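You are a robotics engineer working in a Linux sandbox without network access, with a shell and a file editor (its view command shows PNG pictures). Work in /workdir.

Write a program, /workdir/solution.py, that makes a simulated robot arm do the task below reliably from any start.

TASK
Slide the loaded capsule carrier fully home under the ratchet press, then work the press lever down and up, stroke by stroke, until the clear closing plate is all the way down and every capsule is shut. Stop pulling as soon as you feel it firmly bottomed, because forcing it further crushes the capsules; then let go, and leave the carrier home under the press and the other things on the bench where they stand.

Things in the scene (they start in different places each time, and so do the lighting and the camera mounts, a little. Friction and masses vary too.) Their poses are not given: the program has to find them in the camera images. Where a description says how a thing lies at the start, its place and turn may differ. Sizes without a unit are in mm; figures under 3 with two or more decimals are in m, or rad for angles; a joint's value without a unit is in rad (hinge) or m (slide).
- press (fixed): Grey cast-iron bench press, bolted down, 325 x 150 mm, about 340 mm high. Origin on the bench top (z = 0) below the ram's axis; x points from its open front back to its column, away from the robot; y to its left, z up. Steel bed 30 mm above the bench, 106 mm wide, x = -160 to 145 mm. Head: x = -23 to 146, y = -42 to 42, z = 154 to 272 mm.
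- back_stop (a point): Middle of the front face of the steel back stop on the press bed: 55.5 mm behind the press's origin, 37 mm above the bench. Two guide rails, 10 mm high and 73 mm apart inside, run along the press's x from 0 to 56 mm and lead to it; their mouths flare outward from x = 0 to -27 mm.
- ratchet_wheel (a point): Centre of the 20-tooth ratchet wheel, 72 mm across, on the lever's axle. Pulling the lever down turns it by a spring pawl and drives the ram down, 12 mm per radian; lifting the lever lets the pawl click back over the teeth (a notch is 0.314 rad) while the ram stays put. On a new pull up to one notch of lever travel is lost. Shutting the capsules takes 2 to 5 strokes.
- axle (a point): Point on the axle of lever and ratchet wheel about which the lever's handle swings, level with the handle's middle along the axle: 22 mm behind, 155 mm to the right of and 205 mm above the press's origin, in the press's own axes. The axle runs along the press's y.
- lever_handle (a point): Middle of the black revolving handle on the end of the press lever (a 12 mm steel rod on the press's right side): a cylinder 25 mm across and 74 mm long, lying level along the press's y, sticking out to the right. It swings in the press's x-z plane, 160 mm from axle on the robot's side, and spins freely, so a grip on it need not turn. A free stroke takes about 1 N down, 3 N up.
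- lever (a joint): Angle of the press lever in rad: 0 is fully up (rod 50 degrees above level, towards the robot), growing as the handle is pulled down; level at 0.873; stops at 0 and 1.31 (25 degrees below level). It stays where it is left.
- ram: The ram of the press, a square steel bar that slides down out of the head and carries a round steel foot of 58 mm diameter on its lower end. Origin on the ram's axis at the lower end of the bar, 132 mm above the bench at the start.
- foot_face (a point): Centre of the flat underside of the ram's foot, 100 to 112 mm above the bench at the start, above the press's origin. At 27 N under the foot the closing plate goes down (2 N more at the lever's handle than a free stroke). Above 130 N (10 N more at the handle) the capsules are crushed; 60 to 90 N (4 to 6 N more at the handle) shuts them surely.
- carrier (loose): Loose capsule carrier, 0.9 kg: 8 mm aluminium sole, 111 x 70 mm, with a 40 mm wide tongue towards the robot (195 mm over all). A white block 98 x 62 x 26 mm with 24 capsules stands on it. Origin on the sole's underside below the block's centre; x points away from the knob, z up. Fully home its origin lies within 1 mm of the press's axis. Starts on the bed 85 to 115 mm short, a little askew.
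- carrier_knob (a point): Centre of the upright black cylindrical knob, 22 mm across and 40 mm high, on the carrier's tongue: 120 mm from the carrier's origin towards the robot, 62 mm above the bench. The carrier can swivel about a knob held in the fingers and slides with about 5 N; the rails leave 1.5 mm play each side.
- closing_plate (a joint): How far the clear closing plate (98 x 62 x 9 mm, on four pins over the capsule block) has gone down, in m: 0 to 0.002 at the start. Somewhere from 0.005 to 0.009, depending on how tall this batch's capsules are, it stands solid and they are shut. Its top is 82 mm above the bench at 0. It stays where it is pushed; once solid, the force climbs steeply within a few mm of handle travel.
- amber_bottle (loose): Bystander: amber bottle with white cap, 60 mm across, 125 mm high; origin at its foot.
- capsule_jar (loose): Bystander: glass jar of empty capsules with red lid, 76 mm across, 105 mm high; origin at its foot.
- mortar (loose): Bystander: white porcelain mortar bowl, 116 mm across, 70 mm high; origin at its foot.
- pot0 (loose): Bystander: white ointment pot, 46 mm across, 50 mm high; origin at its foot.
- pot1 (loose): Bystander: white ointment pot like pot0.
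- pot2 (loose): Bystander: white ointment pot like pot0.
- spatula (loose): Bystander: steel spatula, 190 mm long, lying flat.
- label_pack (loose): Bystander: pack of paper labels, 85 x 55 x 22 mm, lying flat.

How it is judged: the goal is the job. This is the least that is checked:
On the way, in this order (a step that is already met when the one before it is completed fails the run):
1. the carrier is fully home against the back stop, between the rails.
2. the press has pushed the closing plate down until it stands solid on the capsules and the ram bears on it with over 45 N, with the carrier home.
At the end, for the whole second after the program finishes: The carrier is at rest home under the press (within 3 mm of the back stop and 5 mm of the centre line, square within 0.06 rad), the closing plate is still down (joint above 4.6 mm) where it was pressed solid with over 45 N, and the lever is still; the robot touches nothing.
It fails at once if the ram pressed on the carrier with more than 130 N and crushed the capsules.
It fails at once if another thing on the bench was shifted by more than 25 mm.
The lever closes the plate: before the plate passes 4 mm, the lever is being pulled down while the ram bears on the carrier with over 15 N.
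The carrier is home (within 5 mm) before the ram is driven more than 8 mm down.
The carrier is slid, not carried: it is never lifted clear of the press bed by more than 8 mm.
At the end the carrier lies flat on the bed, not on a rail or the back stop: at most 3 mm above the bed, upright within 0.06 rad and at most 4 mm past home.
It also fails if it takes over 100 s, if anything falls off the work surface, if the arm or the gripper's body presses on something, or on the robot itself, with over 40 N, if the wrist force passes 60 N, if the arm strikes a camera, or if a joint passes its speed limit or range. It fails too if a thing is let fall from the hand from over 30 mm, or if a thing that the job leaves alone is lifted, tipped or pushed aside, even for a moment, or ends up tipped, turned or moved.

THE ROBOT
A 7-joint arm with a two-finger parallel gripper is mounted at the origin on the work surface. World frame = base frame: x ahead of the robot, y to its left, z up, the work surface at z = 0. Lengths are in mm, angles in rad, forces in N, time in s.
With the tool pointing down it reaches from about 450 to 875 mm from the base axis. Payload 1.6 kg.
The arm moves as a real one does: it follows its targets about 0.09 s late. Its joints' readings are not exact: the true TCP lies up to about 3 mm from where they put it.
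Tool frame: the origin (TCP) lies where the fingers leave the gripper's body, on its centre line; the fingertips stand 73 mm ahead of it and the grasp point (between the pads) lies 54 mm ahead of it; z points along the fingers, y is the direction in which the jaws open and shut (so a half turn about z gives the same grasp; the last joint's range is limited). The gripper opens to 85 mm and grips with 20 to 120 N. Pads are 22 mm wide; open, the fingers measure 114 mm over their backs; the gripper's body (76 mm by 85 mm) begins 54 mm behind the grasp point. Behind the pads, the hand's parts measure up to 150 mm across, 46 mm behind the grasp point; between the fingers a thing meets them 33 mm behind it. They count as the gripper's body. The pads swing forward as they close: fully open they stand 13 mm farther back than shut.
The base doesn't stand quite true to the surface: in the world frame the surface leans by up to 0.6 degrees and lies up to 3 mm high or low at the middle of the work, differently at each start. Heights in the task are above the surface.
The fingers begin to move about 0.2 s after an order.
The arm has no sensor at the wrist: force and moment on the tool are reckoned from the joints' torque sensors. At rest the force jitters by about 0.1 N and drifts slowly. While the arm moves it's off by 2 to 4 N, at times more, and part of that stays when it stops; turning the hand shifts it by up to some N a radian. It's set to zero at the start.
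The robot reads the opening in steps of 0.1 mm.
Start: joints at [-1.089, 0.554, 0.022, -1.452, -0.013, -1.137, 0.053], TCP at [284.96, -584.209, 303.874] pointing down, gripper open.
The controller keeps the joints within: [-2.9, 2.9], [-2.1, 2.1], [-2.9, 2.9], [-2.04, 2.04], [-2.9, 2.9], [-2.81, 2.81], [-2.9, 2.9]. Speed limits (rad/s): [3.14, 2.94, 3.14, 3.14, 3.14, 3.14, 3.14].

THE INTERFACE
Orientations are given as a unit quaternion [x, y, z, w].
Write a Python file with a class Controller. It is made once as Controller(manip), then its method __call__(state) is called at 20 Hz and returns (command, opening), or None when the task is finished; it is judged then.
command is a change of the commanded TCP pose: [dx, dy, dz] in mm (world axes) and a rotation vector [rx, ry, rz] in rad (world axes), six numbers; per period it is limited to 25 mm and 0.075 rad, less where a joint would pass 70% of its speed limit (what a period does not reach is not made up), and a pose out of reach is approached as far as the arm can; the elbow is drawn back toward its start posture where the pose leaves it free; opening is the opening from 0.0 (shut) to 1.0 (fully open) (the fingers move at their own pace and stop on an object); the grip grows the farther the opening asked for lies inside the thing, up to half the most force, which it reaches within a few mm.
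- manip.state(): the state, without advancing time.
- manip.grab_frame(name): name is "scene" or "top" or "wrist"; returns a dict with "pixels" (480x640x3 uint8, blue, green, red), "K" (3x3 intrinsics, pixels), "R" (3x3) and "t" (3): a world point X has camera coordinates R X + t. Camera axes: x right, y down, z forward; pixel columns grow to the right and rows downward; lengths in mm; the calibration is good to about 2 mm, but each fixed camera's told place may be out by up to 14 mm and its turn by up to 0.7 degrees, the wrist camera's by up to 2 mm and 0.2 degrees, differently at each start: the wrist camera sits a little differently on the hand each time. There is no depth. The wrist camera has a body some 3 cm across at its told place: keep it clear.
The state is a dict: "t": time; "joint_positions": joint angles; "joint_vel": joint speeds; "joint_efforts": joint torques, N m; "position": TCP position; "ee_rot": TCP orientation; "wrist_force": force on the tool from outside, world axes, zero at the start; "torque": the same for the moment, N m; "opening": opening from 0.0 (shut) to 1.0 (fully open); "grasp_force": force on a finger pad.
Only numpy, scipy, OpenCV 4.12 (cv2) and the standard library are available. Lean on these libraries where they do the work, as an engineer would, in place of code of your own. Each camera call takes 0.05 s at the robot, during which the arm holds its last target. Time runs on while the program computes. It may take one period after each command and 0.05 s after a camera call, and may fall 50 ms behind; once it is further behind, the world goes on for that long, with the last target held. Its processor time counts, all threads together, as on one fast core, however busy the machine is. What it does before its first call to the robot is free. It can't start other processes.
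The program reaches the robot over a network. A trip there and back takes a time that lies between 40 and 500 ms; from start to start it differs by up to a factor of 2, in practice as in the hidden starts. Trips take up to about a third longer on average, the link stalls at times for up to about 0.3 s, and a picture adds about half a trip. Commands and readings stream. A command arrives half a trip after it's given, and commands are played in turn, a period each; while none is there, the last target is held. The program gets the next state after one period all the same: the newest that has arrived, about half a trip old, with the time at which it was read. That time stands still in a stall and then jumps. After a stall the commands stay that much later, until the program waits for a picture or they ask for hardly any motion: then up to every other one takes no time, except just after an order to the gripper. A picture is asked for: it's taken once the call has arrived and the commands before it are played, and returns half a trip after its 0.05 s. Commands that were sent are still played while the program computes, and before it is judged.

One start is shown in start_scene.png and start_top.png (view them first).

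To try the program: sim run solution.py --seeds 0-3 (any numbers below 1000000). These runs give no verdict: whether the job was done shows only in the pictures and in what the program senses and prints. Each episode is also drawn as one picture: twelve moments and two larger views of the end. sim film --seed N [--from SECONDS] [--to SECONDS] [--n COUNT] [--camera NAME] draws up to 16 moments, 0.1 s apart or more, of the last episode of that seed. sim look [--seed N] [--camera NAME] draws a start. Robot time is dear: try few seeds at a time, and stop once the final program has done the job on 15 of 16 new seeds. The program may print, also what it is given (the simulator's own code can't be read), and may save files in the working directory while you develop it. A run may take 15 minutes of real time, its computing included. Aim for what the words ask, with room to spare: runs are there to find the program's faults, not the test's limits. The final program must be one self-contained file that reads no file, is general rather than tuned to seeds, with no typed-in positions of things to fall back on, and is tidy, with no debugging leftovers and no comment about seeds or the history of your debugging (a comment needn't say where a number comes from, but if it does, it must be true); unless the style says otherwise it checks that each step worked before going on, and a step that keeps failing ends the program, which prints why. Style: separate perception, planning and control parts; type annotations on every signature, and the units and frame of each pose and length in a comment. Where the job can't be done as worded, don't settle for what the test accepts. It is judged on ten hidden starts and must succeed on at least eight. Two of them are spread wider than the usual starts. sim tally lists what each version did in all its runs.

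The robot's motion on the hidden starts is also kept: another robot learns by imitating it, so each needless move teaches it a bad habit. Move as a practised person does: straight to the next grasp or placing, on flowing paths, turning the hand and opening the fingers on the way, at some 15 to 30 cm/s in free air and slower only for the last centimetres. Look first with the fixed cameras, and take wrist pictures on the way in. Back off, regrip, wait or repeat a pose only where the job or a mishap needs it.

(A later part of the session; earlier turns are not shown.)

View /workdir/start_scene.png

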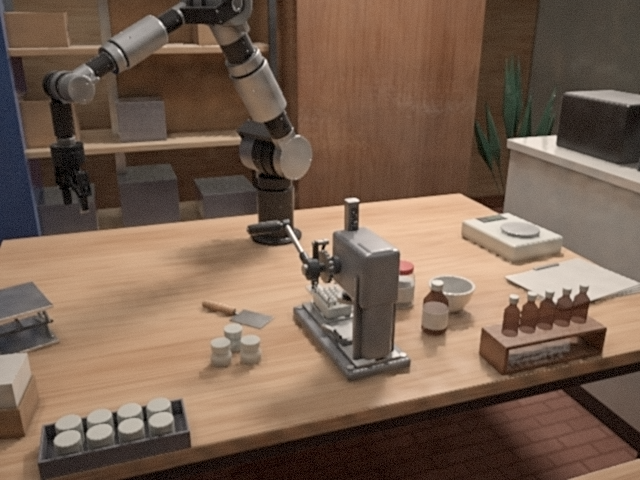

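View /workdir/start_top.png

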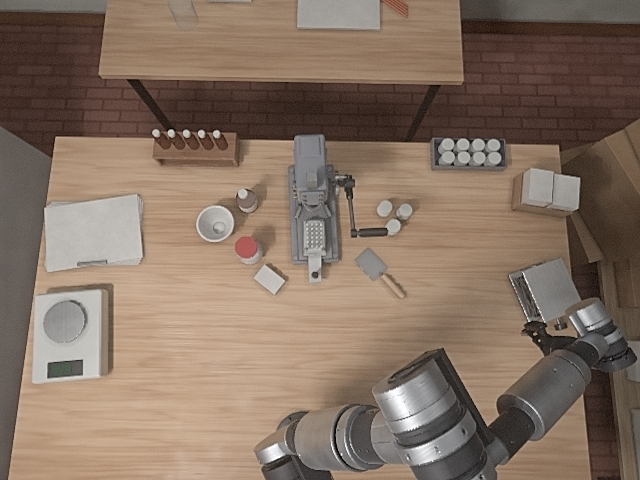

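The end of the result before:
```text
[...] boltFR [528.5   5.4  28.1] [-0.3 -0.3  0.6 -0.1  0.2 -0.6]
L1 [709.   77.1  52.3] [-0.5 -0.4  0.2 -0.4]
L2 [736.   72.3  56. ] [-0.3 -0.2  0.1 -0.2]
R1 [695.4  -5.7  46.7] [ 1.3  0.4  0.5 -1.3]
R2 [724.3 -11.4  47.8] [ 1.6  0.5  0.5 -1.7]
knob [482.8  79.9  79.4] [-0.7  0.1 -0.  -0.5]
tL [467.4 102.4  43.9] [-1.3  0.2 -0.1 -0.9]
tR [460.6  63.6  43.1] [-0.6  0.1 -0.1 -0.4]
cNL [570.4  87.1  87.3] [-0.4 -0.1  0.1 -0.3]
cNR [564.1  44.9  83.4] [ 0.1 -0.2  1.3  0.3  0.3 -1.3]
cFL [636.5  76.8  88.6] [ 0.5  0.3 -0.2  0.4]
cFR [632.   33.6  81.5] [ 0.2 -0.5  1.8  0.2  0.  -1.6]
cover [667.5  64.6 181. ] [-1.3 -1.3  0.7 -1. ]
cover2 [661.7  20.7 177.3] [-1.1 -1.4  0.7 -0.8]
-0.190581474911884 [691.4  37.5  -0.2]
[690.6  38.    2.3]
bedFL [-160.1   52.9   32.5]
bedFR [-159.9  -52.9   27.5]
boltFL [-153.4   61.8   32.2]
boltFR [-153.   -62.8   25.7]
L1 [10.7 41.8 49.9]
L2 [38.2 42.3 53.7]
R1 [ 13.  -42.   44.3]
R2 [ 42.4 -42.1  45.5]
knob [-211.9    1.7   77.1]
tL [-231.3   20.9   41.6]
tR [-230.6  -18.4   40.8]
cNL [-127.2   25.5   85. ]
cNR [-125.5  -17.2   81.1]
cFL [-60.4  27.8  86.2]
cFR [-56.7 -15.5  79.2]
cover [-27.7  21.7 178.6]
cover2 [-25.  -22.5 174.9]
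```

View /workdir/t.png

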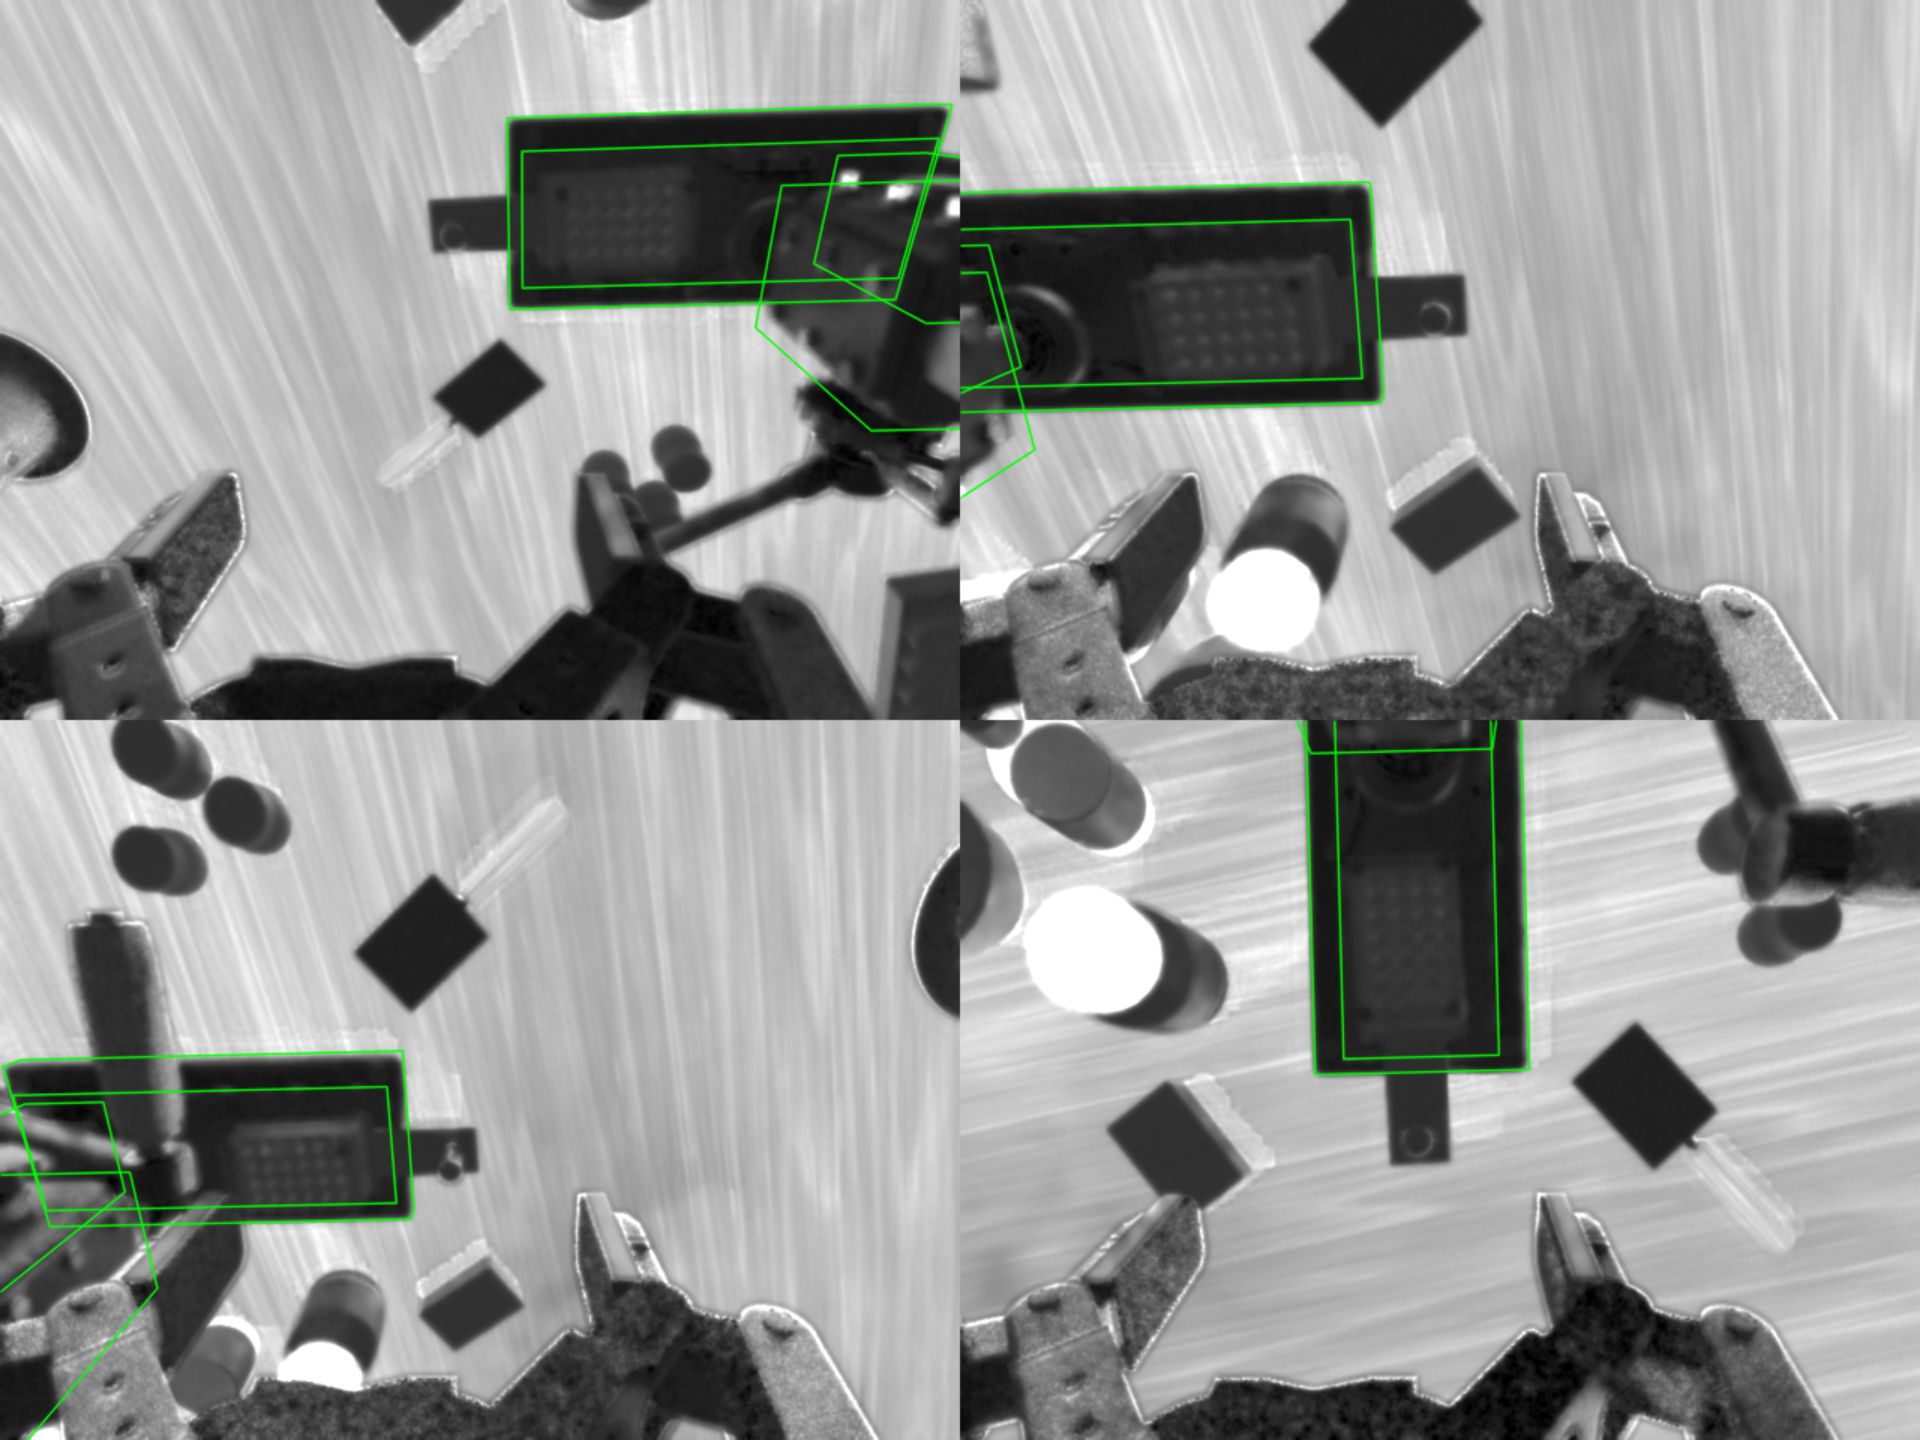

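```bash
cd /workdir; cat > part_perc.py <<'E'
"""Slide the capsule carrier home under the ratchet press and shut the capsules with the lever.

Units are mm, rad, N and s throughout.  Frames:
  world    the robot's base: x ahead, y left, z up.
  press    on the bench below the ram: x towards the column, y left, z up.
  carrier  on the bench below the carrier's knob: x from the knob to the block, y left, z up.
"""
from __future__ import annotations

from collections import deque
from dataclasses import dataclass, field, replace
from typing import Any, Callable, Generator, Iterable, Optional, Sequence

import cv2
import numpy as np
from scipy.interpolate import BSpline
from scipy.ndimage import gaussian_filter1d
from scipy.optimize import brentq, least_squares
from scipy.spatial.transform import Rotation

Array = np.ndarray


class StepFailed(Exception):
    """A step of the job did not work; the message says why."""


# ======================================================================================
# Geometry of the press and the carrier
# ======================================================================================

def box(x: tuple[float, float], y: tuple[float, float], z: tuple[float, float]) -> Array:
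    """Corners (mm) of the box spanning the given ranges (mm)."""
    return np.array([[a, b, c] for a in x for b in y for c in z], float)


def rod(start: Array, end: Array, radius: float) -> Array:
    """Points (mm) on the two rims of a cylinder, in the frame of its end points (mm)."""
    across = np.linalg.svd(np.atleast_2d(end - start))[2][1:]
    turn = np.linspace(0.0, 2 * np.pi, 20, endpoint=False)
    rim = radius * np.column_stack([np.cos(turn), np.sin(turn)]) @ across
    return np.vstack([start + rim, end + rim])


# Press frame, mm.
BASE = np.vstack([box((-170, 155), (-75, 75), (0, 15)), box((-166, 151), (-71, 71), (20, 20))])
HEAD = box((-21, 144), (-41, 41), (154, 271))
COLUMN = box((75, 146), (-50, 50), (20, 200))
RATCHET = box((-16, 60), (-125, -42), (167, 270))
AXLE = np.array([22.0, -155.0, 205.0])
KNOB_HOME = np.array([-120.0, 0.0, 0.0])
CARRIER_SHORT = 100.0       # mm, middle of the range by which the carrier starts short of home
LEVER_RADIUS = 160.0        # mm, from the axle to the handle
LEVER_LEVEL = 0.873         # rad, lever angle at which the rod is level
LEVER_BOTTOM = 1.31         # rad, lever angle at its lower stop
NOTCH = np.pi / 10          # rad of the lever per ratchet tooth
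HANDLE_WIDTH = 25.0         # mm

# Carrier frame, mm.
KNOB_WIDTH = 22.0
KNOB = rod(np.array([0.0, 0.0, 42.0]), np.array([0.0, 0.0, 81.0]), KNOB_WIDTH / 2)
TONGUE = box((-19.5, 64.5), (-20, 20), (30, 38))


@dataclass(frozen=True)
class Frame:
    """An upright frame standing on the bench."""
    origin: Array   # mm, world
    yaw: float      # rad about the world's z

    @staticmethod
    def of(values: Array) -> Frame:
        """The frame given by x, y, z (mm, world) and yaw (rad)."""
        return Frame(np.array(values[:3], float), float(values[3]))

    @property
    def values(self) -> Array:
        """x, y, z (mm, world) and yaw (rad)."""
        return np.r_[self.origin, self.yaw]

    @property
    def axes(self) -> Array:
        """Matrix whose columns are the frame's axes in the world."""
        c, s = np.cos(self.yaw), np.sin(self.yaw)
        return np.array([[c, -s, 0.0], [s, c, 0.0], [0.0, 0.0, 1.0]])

    def to_world(self, points: Array) -> Array:
        """Points of this frame (mm) in the world (mm)."""
        return np.asarray(points) @ self.axes.T + self.origin

    def from_world(self, points: Array) -> Array:
        """Points of the world (mm) in this frame (mm)."""
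        return (np.asarray(points) - self.origin) @ self.axes


def lever_outward(angle: float) -> Array:
    """Unit vector (press frame) from the axle to the handle at a lever angle (rad)."""
    return np.array([-np.cos(LEVER_LEVEL - angle), 0.0, np.sin(LEVER_LEVEL - angle)])


def handle_centre(angle: float) -> Array:
    """Middle of the handle (mm, press frame) at a lever angle (rad)."""
    return AXLE + LEVER_RADIUS * lever_outward(angle)


def lever_parts(angle: float) -> tuple[Array, Array, Array]:
    """Handle, eye and bare part of the rod (mm, press frame) at a lever angle (rad)."""
    left, middle, outward = np.array([0.0, 1.0, 0.0]), handle_centre(angle), lever_outward(angle)
    handle = np.vstack([rod(middle - 18 * left, middle + 18 * left, HANDLE_WIDTH / 2),
                        rod(middle - 37 * left, middle + 37 * left, 10.8)])
    eye = middle + 50 * left
    return handle, rod(eye - 8 * left, eye + 8 * left, 12.0), rod(eye - 112 * outward, eye, 6.0)


# ======================================================================================
# Perception
# ======================================================================================

FINGER_ROW = 305    # px, the open fingers hide the wrist picture from this row down


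class View:
    """One picture with its calibration and the cues in which the parts stand out darker."""

    def __init__(self, frame: dict[str, Array], hidden_from_row: Optional[int] = None) -> None:
        self.rotation = np.asarray(frame["R"])      # world to camera
        self.shift = np.asarray(frame["t"])         # mm, world to camera
        self.intrinsics = np.asarray(frame["K"])    # px
        blue, green, red = cv2.split(cv2.GaussianBlur(frame["pixels"].astype(np.float32), (0, 0), 0.8))
        total = blue + green + red + 30
        self.warmth = (red - blue) / total          # grey metal against the wooden bench
        self.redness = (2 * red - blue) / 1000      # black or grey lever against bench and pots
        self.lightness = np.log(total) / 10         # black knob against aluminium
        self.hidden = np.zeros(total.shape, np.uint8)
        if hidden_from_row is not None:
            self.hidden[hidden_from_row:] = 1

    def project(self, points: Array) -> Array:
        """Pixels of world points (mm)."""
        rays = (points @ self.rotation.T + self.shift) @ self.intrinsics.T
        return rays[:, :2] / np.maximum(rays[:, 2:], 20.0)

    def on_bench(self, pixel: Array) -> Array:
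        """The point of the plane z = 0 (mm, world) seen at a pixel."""
        centre = -self.rotation.T @ self.shift
        ray = self.rotation.T @ np.linalg.solve(self.intrinsics, np.r_[pixel, 1.0])
        return centre - ray * centre[2] / ray[2]

    def silhouette(self, parts: Iterable[Array], margin: int = 0) -> Array:
        """Mask of convex parts (mm, world), grown by a margin (px)."""
        mask = np.zeros_like(self.hidden)
        for part in parts:
            hull = cv2.convexHull(np.round(self.project(part) * 8).astype(np.int32))
            cv2.fillConvexPoly(mask, hull, 1, shift=3)
        return cv2.dilate(mask, np.ones((2 * margin + 1,) * 2, np.uint8))


@dataclass
class Outline:
    """A convex part whose outline is looked for in a picture."""
    shape: Callable[[Array], Array]     # fitted values -> the part's points (mm, world)
    cue: Array                          # image in which the part is darker than its ground
    clutter: Callable[[Array], Sequence[Array]] = lambda values: ()   # parts (mm, world) that spoil it


@dataclass
class EdgeMatches:
    """Points along a part's outline, each paired with the nearest strong edge of the picture."""
    shape: Callable[[Array], Array]     # as in Outline
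    mix: Array                          # each point as a weighting of the part's points
    normals: Array                      # outward, in the picture
    edges: Array                        # px
    sought: int                         # points looked for, with or without success

    def misfit(self, view: View, values: Array) -> Array:
        """Distance (px) of each outline point from its edge."""
        return np.sum((view.project(self.mix @ self.shape(values)) - self.edges) * self.normals, axis=1)


def match_edges(view: View, outline: Outline, values: Array, reach: int) -> EdgeMatches:
    """Search across a part's predicted outline, up to `reach` px each way, for its true edge."""
    corners = outline.shape(values)
    pixels = view.project(corners)
    hull = cv2.convexHull(pixels.astype(np.float32), returnPoints=False).ravel()
    mix, normals = [], []
    for first, second in zip(hull, np.roll(hull, -1)):
        along = pixels[second] - pixels[first]
        length = np.linalg.norm(along) + 1e-9
        count = int(np.clip(np.ceil(length / 3), 1, 150))
        share = (np.arange(count) + 0.5) / count
        weights = np.zeros((count, len(corners)))
        weights[:, first], weights[:, second] = 1 - share, share
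        mix.append(weights)
        normals.append(np.tile([along[1] / length, -along[0] / length], (count, 1)))
    mix, normals = np.vstack(mix), np.vstack(normals)
    points = view.project(mix @ corners)

    offsets = np.arange(-reach - 1, reach + 1.25, 0.25)     # px
    lines = (points[:, None] + offsets[None, :, None] * normals[:, None]).astype(np.float32)
    profile = cv2.remap(outline.cue, lines, None, cv2.INTER_LINEAR, borderMode=cv2.BORDER_REPLICATE)
    spoilt = view.silhouette(outline.clutter(values), margin=3) | view.hidden
    blocked = cv2.remap(spoilt, lines, None, cv2.INTER_NEAREST, borderValue=1) > 0
    rise = np.where(blocked, 0.0, gaussian_filter1d(profile, 3.0, axis=1, order=1) * 4)[:, 4:-4]
    best = rise.argmax(axis=1)
    clear = ~blocked[:, len(offsets) // 2]
    found = clear & (rise.max(axis=1) > 0.008)
    edges = points + offsets[4:-4][best, None] * normals
    return EdgeMatches(outline.shape, mix[found], normals[found], edges[found], int(clear.sum()))


def fit_outlines(view: View, outlines: Sequence[Outline], guess: Array, spread: Sequence[float],
                 reaches: Sequence[int], what: str) -> Array:
    """Values (mm, rad) that lay the outlines on the picture's edges.

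    `spread` is how far each value may lie from its guess, `reaches` the shrinking search range (px).
    """
    values, scale = np.array(guess, float), np.array(spread, float)
    for reach in reaches:
        matches = [match_edges(view, outline, values, reach) for outline in outlines]
        softness = max(1.0, reach / 6)      # px

        def residuals(trial: Array) -> Array:
            misfit = np.concatenate([m.misfit(view, trial) for m in matches]) / softness
            robust = np.sign(misfit) * np.sqrt(np.log1p(misfit ** 2))
            return np.r_[0.3 * robust, (trial - guess) / scale]

        values = least_squares(residuals, values, x_scale=scale, max_nfev=12, ftol=1e-4).x
    agreeing = sum(int(np.sum(np.abs(m.misfit(view, values)) < 2.0)) for m in matches)
    if agreeing < max(15, 0.45 * sum(m.sought for m in matches)):
        raise StepFailed(f"the {what} could not be made out in the picture")
    return values


def search_press(view: View) -> Frame:
    """Rough place of the press: the best match of its grey silhouette within the arm's reach."""
    region = view.silhouette([box((450, 950), (-400, 400), (0, 0))]) > 0    # mm, world
    grey = np.where(view.warmth < 0.5 * np.median(view.warmth[region]), 1.0, -1.0).astype(np.float32)
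    rows, columns = np.nonzero(region)
    anchor = np.array([columns.mean(), rows.mean()]).astype(int)    # px
    middle = view.on_bench(anchor)
    candidates = []
    for yaw in np.arange(-0.6, 0.61, 0.1):
        parts = [Frame(middle, yaw).to_world(part) for part in (BASE, HEAD, COLUMN)]
        surround = view.silhouette(parts, margin=8)
        left, top, width, height = cv2.boundingRect(surround)
        kernel = (2.0 * view.silhouette(parts) - surround)[top:top + height, left:left + width]
        score = cv2.filter2D(grey, -1, kernel, anchor=(int(anchor[0] - left), int(anchor[1] - top)))
        _, peak, _, pixel = cv2.minMaxLoc(score, region.astype(np.uint8))
        candidates.append((peak / np.abs(kernel).sum(), yaw, pixel))
    _, yaw, pixel = max(candidates)
    return Frame(view.on_bench(np.array(pixel)), yaw)


def placed(*parts: Array) -> Callable[[Array], list[Array]]:
    """Parts of a frame (mm) as a function of that frame's x, y, z (mm, world) and yaw (rad)."""
    return lambda values: [Frame.of(values).to_world(part) for part in parts]


def outline_of(part: Array, cue: Array, *clutter: Array) -> Outline:
    """Outline of a part (mm) of the frame being fitted, with the clutter (mm) of that frame."""
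    return Outline(lambda values: Frame.of(values).to_world(part), cue, placed(*clutter))


def survey(view: View) -> tuple[Frame, float]:
    """The press and the lever's angle (rad), as the overhead camera sees them."""
    outlines = [outline_of(BASE, view.warmth, HEAD, COLUMN, RATCHET),
                outline_of(HEAD, view.warmth, BASE, RATCHET)]
    press = Frame.of(fit_outlines(view, outlines, search_press(view).values, (40, 40, 0.1, 0.2),
                                  (10, 5, 3), "press"))

    def contrast(angle: float) -> float:
        handle = [press.to_world(lever_parts(angle)[0])]
        inside = view.silhouette(handle)
        return cv2.mean(view.redness, view.silhouette(handle, 3) - inside)[0] - cv2.mean(view.redness, inside)[0]

    return press, float(max(np.arange(0.0, LEVER_LEVEL, 0.025), key=contrast))


def locate_press(view: View, guess: Frame, lever: float) -> Frame:
    """The press, from the outline of its base in a wrist picture; `lever` is its angle (rad)."""
    tongue = box((-260, -160), (-38, 38), (30, 38))     # mm, press frame: wherever it may lie
    base = outline_of(BASE, view.warmth, HEAD, COLUMN, RATCHET, tongue, *lever_parts(lever))
    return Frame.of(fit_outlines(view, [base], guess.values, (25, 25, 2, 0.05), (36, 16, 6, 3), "press"))


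def locate_carrier(view: View, press: Frame) -> Frame:
    """The carrier where it starts, from its tongue and knob in a wrist picture."""
    base = press.to_world(BASE)
    tongue = replace(outline_of(TONGUE, view.warmth), clutter=lambda values: [base])
    guess = np.r_[press.to_world(KNOB_HOME - [CARRIER_SHORT, 0, 0]), press.yaw]
    guess = fit_outlines(view, [tongue], guess, (30, 30, 0.01, 0.15), (28, 12, 5), "carrier")
    return Frame.of(fit_outlines(view, [tongue, outline_of(KNOB, view.lightness)], guess,
                                 (5, 5, 0.01, 0.15), (4, 3), "carrier"))


def locate_lever(view: View, press: Frame, angle: float) -> tuple[Array, float]:
    """The handle's middle (mm, world) and the lever's angle (rad) from a close wrist picture."""
    def part(index: int) -> Callable[[Array], Array]:
        return lambda values: Frame(values[:3], press.yaw).to_world(lever_parts(values[3])[index])

    handle, eye, bar = part(0), part(1), part(2)
    body = [press.to_world(p) for p in (BASE, HEAD, RATCHET)]
    outlines = [Outline(handle, view.redness, lambda values: [eye(values), *body]),
                Outline(eye, view.redness, lambda values: [handle(values), bar(values), *body]),
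                Outline(bar, view.redness, lambda values: [eye(values), *body])]
    values = fit_outlines(view, outlines, np.r_[press.origin, angle], (2, 2, 2, 0.15), (30, 14, 6, 3), "lever")
    return Frame(values[:3], press.yaw).to_world(handle_centre(values[3])), float(values[3])

E
cat > tp.py <<'E'
import pickle,glob,time
from part_perc import *
np.set_printoptions(precision=3,suppress=True)
def draw(f,v,parts,k=2):
    im=cv2.resize(f['pixels'],None,fx=k,fy=k,interpolation=cv2.INTER_CUBIC)
    for P in parts: cv2.polylines(im,[cv2.convexHull((((v.project(P)+.5)*k-.5)*8).astype(np.int32))],True,(0,255,0),1,cv2.LINE_AA,3)
    return im
if __name__=='__main__':
    for fn in sorted(glob.glob('data/p_*')):
        f=pickle.load(open(fn,'rb'))['top'];t=time.time();P,q=survey(View(f));print(P,q,time.time()-t)
    d=pickle.load(open(sorted(glob.glob('data/w_*'))[0],'rb'));P0,q=survey(View(d['top']));O=[]
    for i,f in enumerate(d['fr'][:8]):
        t=time.time();v=View(f,FINGER_ROW if i!=4 else 370)
        try:
            P=locate_press(v,P0,q);C=locate_carrier(v,P);print(i,P.values,P.from_world(C.origin),C.yaw-P.yaw,time.time()-t)
            O.append(draw(f,v,[P.to_world(BASE),C.to_world(KNOB),C.to_world(TONGUE)]))
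        except StepFailed as e: print(i,e)
    for i in (0,8):
        f=d['fr'][i];v=View(f,FINGER_ROW);t=time.time();h,a=locate_lever(v,P,q);print(P.from_world(h),handle_centre(a),a,time.time()-t)
        O.append(draw(f,v,[P.to_world(p)+h-P.to_world(handle_centre(a)) for p in lever_parts(a)]))
    O=[o[:700] for o in O]
    cv2.imwrite('t.png',np.vstack([np.hstack([O[1],O[-3]]),np.hstack(O[-2:])]))
E
python3 tp.py
```

View /workdir/t.png

```text
Frame(origin=array([648.974, -72.436,  -0.001]), yaw=0.0370280517608191) 0.55 0.5112154483795166
Frame(origin=array([698.216,  40.407,  -0.   ]), yaw=-0.20927892602128692) 0.4 0.535952091217041
Frame(origin=array([675.827,  55.674,  -0.   ]), yaw=0.16311120813113333) 0.42500000000000004 0.42105913162231445
Frame(origin=array([688.721,   5.41 ,   0.   ]), yaw=-0.17249920941481112) 0.65 0.6108591556549072
0 [692.44   40.797  -0.007  -0.193] [-213.076    1.331   -0.   ] 0.026560125046936056 0.07927632331848145
1 [691.845  38.708   4.053  -0.193] [-213.215    1.106   -0.   ] 0.028668472074243334 0.08643889427185059
2 [693.092  38.435   0.024  -0.193] [-214.483    2.944   -0.   ] 0.028901272598759215 0.09505438804626465
3 [689.815  39.385   3.678  -0.193] [-211.13     0.716    0.   ] 0.025148764643354082 0.10582423210144043
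4 [690.163  39.445   5.061  -0.19 ] [-216.028    0.926    0.   ] 0.01732273773001572 0.11592745780944824
5 [690.543  37.043   2.496  -0.193] [-211.881    0.905   -0.   ] 0.020946874086282014 0.10085606575012207
6 [691.552  37.571   5.009  -0.192] [-212.268    0.502   -0.   ] 0.03396647171270001 0.11781787872314453
7 [690.686  36.859   2.666  -0.195] [-211.953    1.151   -0.   ] 0.015085581661151398 0.09381818771362305
[-120.887 -152.715  275.815] [-121.353 -155.     276.062] 0.4127885365747342 0.35999083518981934
[-121.87  -153.814  276.505] [-121.083 -155.     276.605] 0.4089994982830159 0.22135496139526367
```

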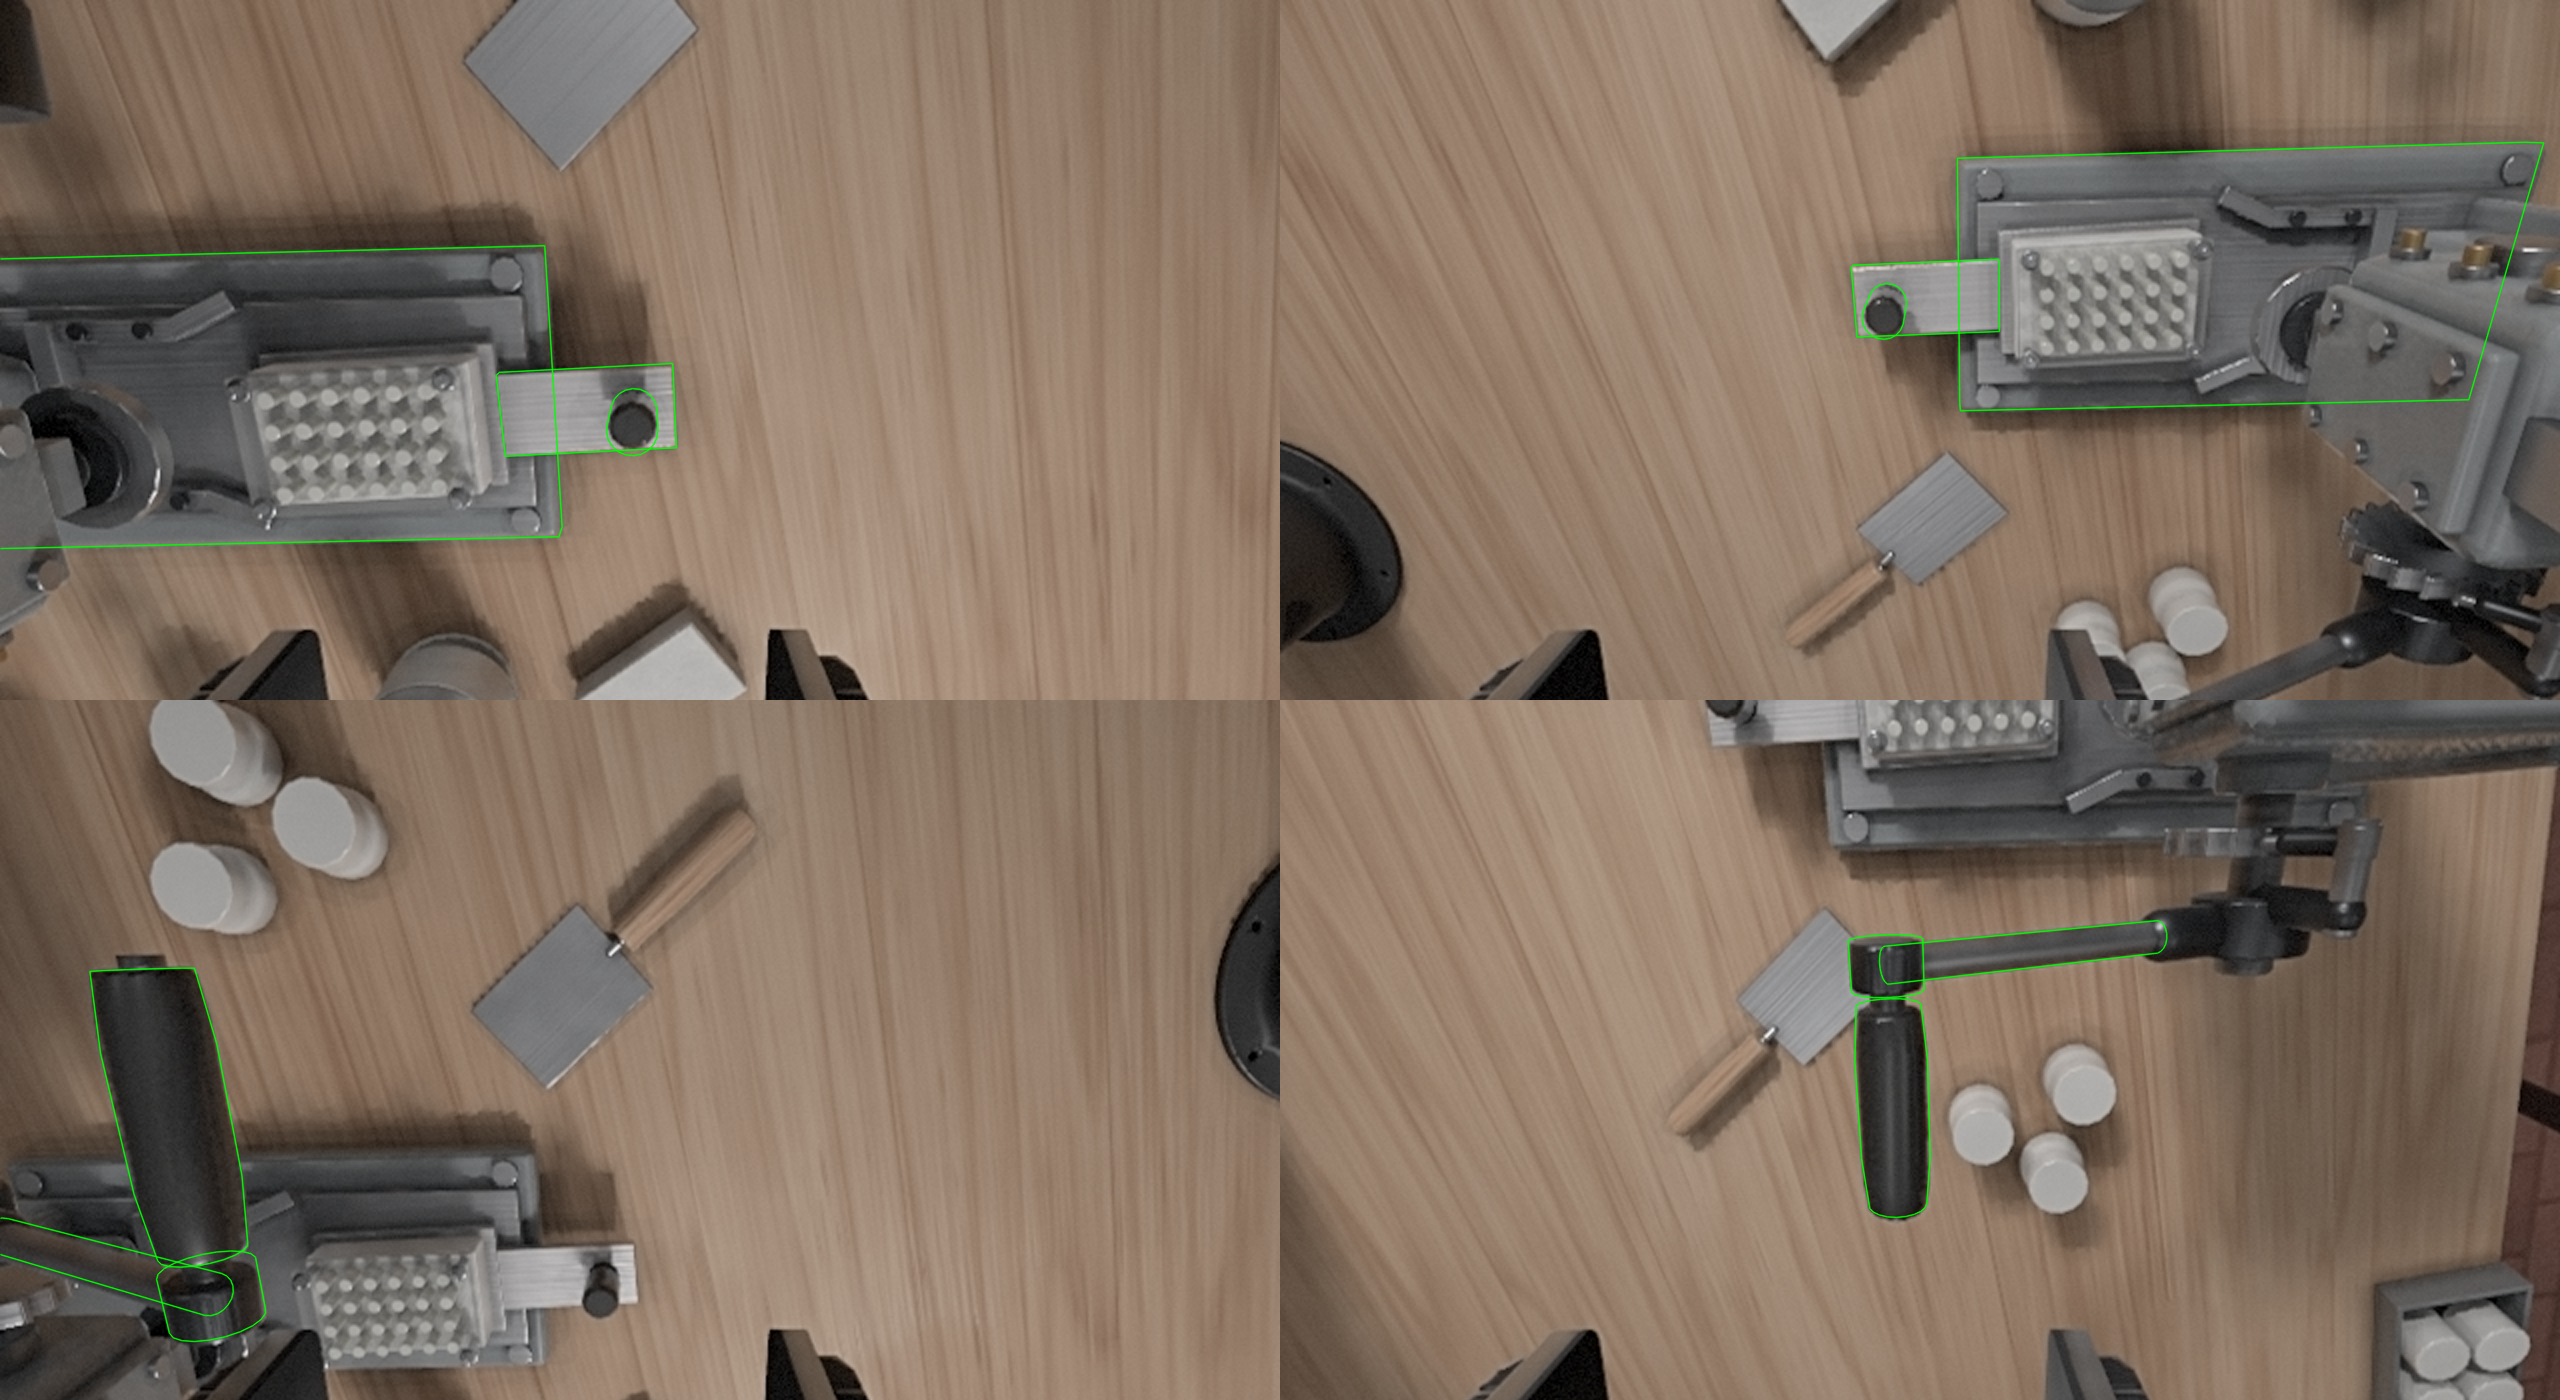

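```bash
cd /workdir; cat > part_plan.py <<'E'

# ======================================================================================
# Planning
# ======================================================================================

PERIOD = 0.05               # s between commands
GRASP_AHEAD = 54.0          # mm from the TCP to the grasp point
FULL_OPENING = 85.0         # mm between the pads
WRIST_BEHIND = 290.0        # mm from the grasp point back to the centre of the wrist
SHOULDER = np.array([0.0, 0.0, 281.0])      # mm, world
FOLDED_REACH = 500.0        # mm from shoulder to wrist with the elbow just short of its limit
AIR_SPEED = 290.0           # mm/s
NEAR_SPEED = 70.0           # mm/s, over the last centimetres before a grasp
TURN_SPEED = 1.1            # rad/s
ACCELERATION = 700.0        # mm/s^2
KNOB_GRASP_HEIGHT = 69.0    # mm above the bench
CAMERA_ASTERN = -2.5        # rad from straight outward: keeps the camera away from the press's head


@dataclass(frozen=True)
class Pose:
    """A pose of the hand, which points down but for its lean."""
    point: Array    # mm, world: the grasp point
    yaw: float      # rad, world: heading of the tool's x, the side on which the camera sits
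    lean: Array = field(default_factory=lambda: np.zeros(2))    # rad, world x and y of a rotation vector

    @staticmethod
    def of(values: Array) -> Pose:
        """The pose given by point (mm, world), yaw and lean (rad)."""
        return Pose(values[:3], float(values[3]), values[4:6])

    @property
    def values(self) -> Array:
        """Point (mm, world), yaw and lean (rad)."""
        return np.r_[self.point, self.yaw, self.lean]

    @property
    def rotation(self) -> Rotation:
        """Tool frame to world."""
        return Rotation.from_rotvec(np.r_[self.lean, 0.0]) * Rotation.from_euler("xz", [np.pi, self.yaw])

    def behind(self, distance: float) -> Array:
        """The point (mm, world) on the hand's axis at a distance (mm) behind the grasp point."""
        return self.point - self.rotation.apply([0.0, 0.0, distance])

    def moved(self, offset: Sequence[float]) -> Pose:
        """The same pose shifted by an offset (mm, world)."""
        return replace(self, point=self.point + offset)


def bearing(point: Array) -> float:
    """Heading (rad, world) of a point (mm, world) from the robot's base."""
    return float(np.arctan2(point[1], point[0]))


def reachable(point: Array, yaw: float, towards: float) -> Pose:
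    """The pose at a point (mm, world) and yaw (rad) with the least lean that the elbow needs.

    Close to the base the arm can't fold enough, so the wrist leans out along the heading `towards` (rad).
    """
    def leaning(angle: float) -> Pose:
        return Pose(point, yaw, angle * np.array([-np.sin(towards), np.cos(towards)]))

    def room(angle: float) -> float:
        return float(np.linalg.norm(leaning(angle).behind(WRIST_BEHIND) - SHOULDER)) - FOLDED_REACH

    if room(0.0) >= 0:
        return leaning(0.0)
    if room(0.7) < 0:
        raise StepFailed("the press stands too close to the robot's base")
    return leaning(brentq(room, 0.0, 0.7, xtol=1e-4))


def timed(path: Array, speeds: Array) -> list[Pose]:
    """One pose per period along a dense path of pose values, from rest to rest.

    `speeds` (mm/s) caps the speed at each sample; turning counts as travel at the ratio of the speed limits.
    """
    change = np.diff(path, axis=0)
    steps = np.maximum(np.linalg.norm(change[:, :3], axis=1),
                       np.linalg.norm(change[:, 3:], axis=1) * AIR_SPEED / TURN_SPEED) + 1e-6     # mm
    travelled = np.r_[0.0, np.cumsum(steps)]
    caps = np.r_[0.0, speeds[1:-1], 0.0]
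    speed = np.sqrt(np.min(caps ** 2 + 2 * ACCELERATION * np.abs(travelled[:, None] - travelled), axis=1))
    times = np.r_[0.0, np.cumsum(2 * steps / (speed[1:] + speed[:-1]))]
    ticks = np.linspace(0.0, times[-1], int(np.ceil(times[-1] / PERIOD)) + 1)[1:]
    return [Pose.of(row) for row in np.column_stack([np.interp(ticks, times, v) for v in path.T])]


def curve(guides: Sequence[Pose], speed: float = AIR_SPEED, slow_end: float = 0.0) -> list[Pose]:
    """A flowing move from the first pose to the last that rounds off the poses between them.

    The speed is in mm/s; the last `slow_end` mm are covered slowly.
    """
    degree = min(2, len(guides) - 1)
    knots = np.r_[[0.0] * degree, np.linspace(0.0, 1.0, len(guides) - degree + 1), [1.0] * degree]
    path = BSpline(knots, [guide.values for guide in guides], degree)(np.linspace(0.0, 1.0, 200))
    near = np.linalg.norm(path[:, :3] - path[-1, :3], axis=1) < slow_end
    return timed(path, np.where(near, min(NEAR_SPEED, speed), speed))


def knob_pose(knob: Array, yaw: float) -> Pose:
    """The grasp on a knob standing at a point of the bench (mm, world), leaning about the jaws' axis."""
    return reachable(knob + [0.0, 0.0, KNOB_GRASP_HEIGHT], yaw, yaw + np.pi)


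def plan_first_look(start: Pose, press: Frame) -> list[Pose]:
    """From the start, round the front of the lever, to above the knob with the carrier in view."""
    point = press.to_world([-235.0, -25.0, 270.0])
    look = reachable(point, bearing(point) - 2.1, bearing(point))
    point = press.to_world([-275.0, -200.0, 300.0])
    return curve([start, reachable(point, (start.yaw + 3 * look.yaw) / 4, bearing(point)), look])


def plan_knob_grasp(start: Pose, carrier: Frame) -> list[Pose]:
    """Down onto the knob."""
    grasp = knob_pose(carrier.origin, bearing(carrier.origin) + CAMERA_ASTERN)
    return curve([start, grasp.moved([0.0, 0.0, 70.0]), grasp], slow_end=25.0)


def plan_slide(grasp: Pose, carrier: Frame, press: Frame, short: float) -> list[Pose]:
    """Square the carrier up before the rails and slide it to `short` mm before home, righting the hand."""
    first = press.from_world(carrier.origin)
    yaw = grasp.yaw + press.yaw - carrier.yaw
    guides = [knob_pose(press.to_world([x, 0.0, 0.0]), yaw)
              for x in np.linspace(first[0] + 18.0, KNOB_HOME[0] - short, 5)]
    return curve([grasp, *guides], speed=90.0)


def handle_pose(point: Array, press: Frame) -> Pose:
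    """The grasp on the handle at a point (mm, world), with a lean that serves the whole stroke."""
    yaw = press.yaw - np.pi / 2
    stroke = [reachable(press.to_world(handle_centre(angle)), yaw, press.yaw)
              for angle in np.linspace(LEVER_LEVEL, LEVER_BOTTOM, 3)]
    return Pose(point, yaw, max((pose.lean for pose in stroke), key=np.linalg.norm))


def plan_lever_look(start: Pose, press: Frame, lever: float) -> list[Pose]:
    """Up off the knob and over the rod to above the handle, with the lever and the knob in view."""
    handle = handle_centre(lever)
    look = handle_pose(press.to_world(handle + [0.0, 25.0, 65.0]), press)
    rise = replace(start, point=press.to_world([-135.0, 0.0, handle[2] - 60.0]))
    top = replace(look, point=press.to_world([-135.0, -10.0, handle[2] + 75.0]))
    return curve([start, start.moved([0.0, 0.0, 50.0]), rise, top, look])


def plan_handle_grasp(start: Pose, handle: Array) -> list[Pose]:
    """Down onto the handle's middle (mm, world)."""
    grasp = replace(start, point=handle)
    return curve([start, grasp.moved([0.0, 0.0, 40.0]), grasp], slow_end=15.0)

E
cat > part_exp.py <<'E'
import pickle,time
class Controller:
    def __init__(s,m):
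        s.m=m; s.g=None; s.log=[]; s.fr={}; s.op=85.; s.tag=''; s.x={}
    def step(s,P):
        c=np.r_[P.behind(54)-s.P.behind(54),(P.rotation*s.P.rotation.inv()).as_rotvec()]; s.P=P
        yield c,s.op/85
    def follow(s,L):
        for P in L: yield from s.step(P)
    def hold(s,n):
        yield from s.follow([s.P]*n)
    def look(s,cam,name):
        f=s.m.grab_frame(cam); s.fr[name]=f; return View(f,FINGER_ROW if cam=='wrist' else None)
    def run(s):
        R=Rotation.from_quat(s.st['ee_rot']); s.P=Pose(s.st['position']+R.apply([0,0,54]),bearing(R.apply([1,0,0])))
        press,q=survey(s.look('top','top')); print(press,q)
        s.tag='go'
        yield from s.follow(plan_first_look(s.P,press))
        yield from s.hold(2)
        v=s.look('wrist','A'); press=locate_press(v,press,q); car=locate_carrier(v,press)
        print(press,press.from_world(car.origin),car.yaw-press.yaw); s.x['press']=press.values
        s.op=55
        yield from s.follow(plan_knob_grasp(s.P,car))
        print('lean',s.P.lean)
        s.tag='close'
        for op in (26,23,22,21,20.5):
            s.op=op; yield from s.hold(14); print(op,s.st['opening']*85,s.st['grasp_force'],s.st['wrist_force'])
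        s.look('wrist','g0')
        s.tag='slide'
        L=plan_slide(s.P,car,press,6)
        yield from s.follow(L[:len(L)*2//3]); s.look('wrist','g1')
        yield from s.follow(L[len(L)*2//3:]); s.look('wrist','g2')
        s.tag='seat'
        for k in range(24): yield from s.step(s.P.moved(press.axes[:,0]*.5))
        yield from s.hold(6); s.look('wrist','g3')
        s.op=55; s.tag='rel'; yield from s.hold(10)
        s.op=85;s.tag='up'
        yield from s.follow(plan_lever_look(s.P,press,q)); yield from s.hold(2)
        h,q=locate_lever(s.look('wrist','B'),press,q); print(press.from_world(h),handle_centre(q),q)
        s.op=55; yield from s.follow(plan_handle_grasp(s.P,h))
        s.op=21; s.tag='grip'; yield from s.hold(20); print(s.st['opening']*85,s.st['grasp_force'])
        f0=s.st['wrist_force'].copy(); s.look('wrist','h0')
        s.c=h-press.axes@lever_outward(q)*160; s.q=q; s.x['c0']=s.c.copy()
        def to(q1,v):
            n=int(abs(q1-s.q)*160/v*20)+1
            for q in np.linspace(s.q,q1,n+1)[1:]:
                s.q=q; o=press.axes@lever_outward(q); F=s.st['wrist_force']-f0
                fr=F@o; s.c=s.c+o*.02*np.sign(fr)*max(abs(fr)-3,0)
                yield from s.step(replace(s.P,point=s.c+160*o))
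                if s.tag=='down' and (s.st['wrist_force']-f0)@(press.axes@lever_outward(q-np.pi/2))>16: return True
        for k,v in enumerate((80,40,12,12,12)):
            s.tag='down'; 
            if (yield from to(1.2,v)): break
            s.tag='lift'; yield from to(.2,100)
        s.tag='end'; yield from s.hold(20)
    def __call__(s,st):
        s.st=st
        if s.g is None: s.g=s.run()
        try: r=next(s.g,None)
        except StepFailed as e: print(e); r=None
        s.log.append(dict(st,tag=s.tag,cmd=s.P.values,q=getattr(s,'q',0),c=getattr(s,'c',np.zeros(3))))
        if not hasattr(s,'fn'): s.fn='/workdir/data/e_%d'%(time.time()*1000); s.nf=0
        with open(s.fn+'.log','ab') as f: pickle.dump(s.log[-1],f)
        if len(s.fr)!=s.nf or r is None: s.nf=len(s.fr); pickle.dump(dict(fr=s.fr,x=s.x),open(s.fn+'.pkl','wb'))
        return r
E
cat part_perc.py part_plan.py part_exp.py > exp.py; sim run exp.py --seeds 3
```

```text
seed 3: ran (46.03 s, 0.08 s of it while the program computed)
  peaks (forces smoothed over 0.04 s; joint_speed as a share of its limit): {'wrist_N': 54.26, 'joint_speed': 0.43}
  printed:
    Frame(origin=array([ 6.49163124e+02, -7.24600530e+01, -6.03225684e-04]), yaw=0.037580126797421766) 0.55
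    Frame(origin=array([ 6.58500854e+02, -6.66235356e+01,  2.16854787e-02]), yaw=0.03397129562496617) [-2.37077156e+02  4.81460036e+00 -2.23385774e-05] -0.039008537788251134
    lean [-0.13233588  0.2558805 ]
    26 25.985714285714288 0.3688780590891838 [-2.63751177 -2.19758244 -0.74597722]
    23 22.949999999999996 0.3122022282332182 [-1.1628588  -2.05596361 -1.85099137]
    22 21.978571428571428 0.44979278929531574 [-1.3245989  -1.66910338 -1.42269933]
    21 21.25 14.328161180019379 [-1.98951118 -1.36689829  0.0556696 ]
    20.5 21.007142857142856 23.58221858739853 [-2.32364328 -1.17514408  1.95323831]
    [-138.3886162  -154.2768976   233.99018231] [-135.42074905 -155.          233.6130699 ] 0.6932011325205741
    23.192857142857143 61.39050900936127
seed 3 drawn, picture: /workdir/pics/film_6_3.png
1 run
```

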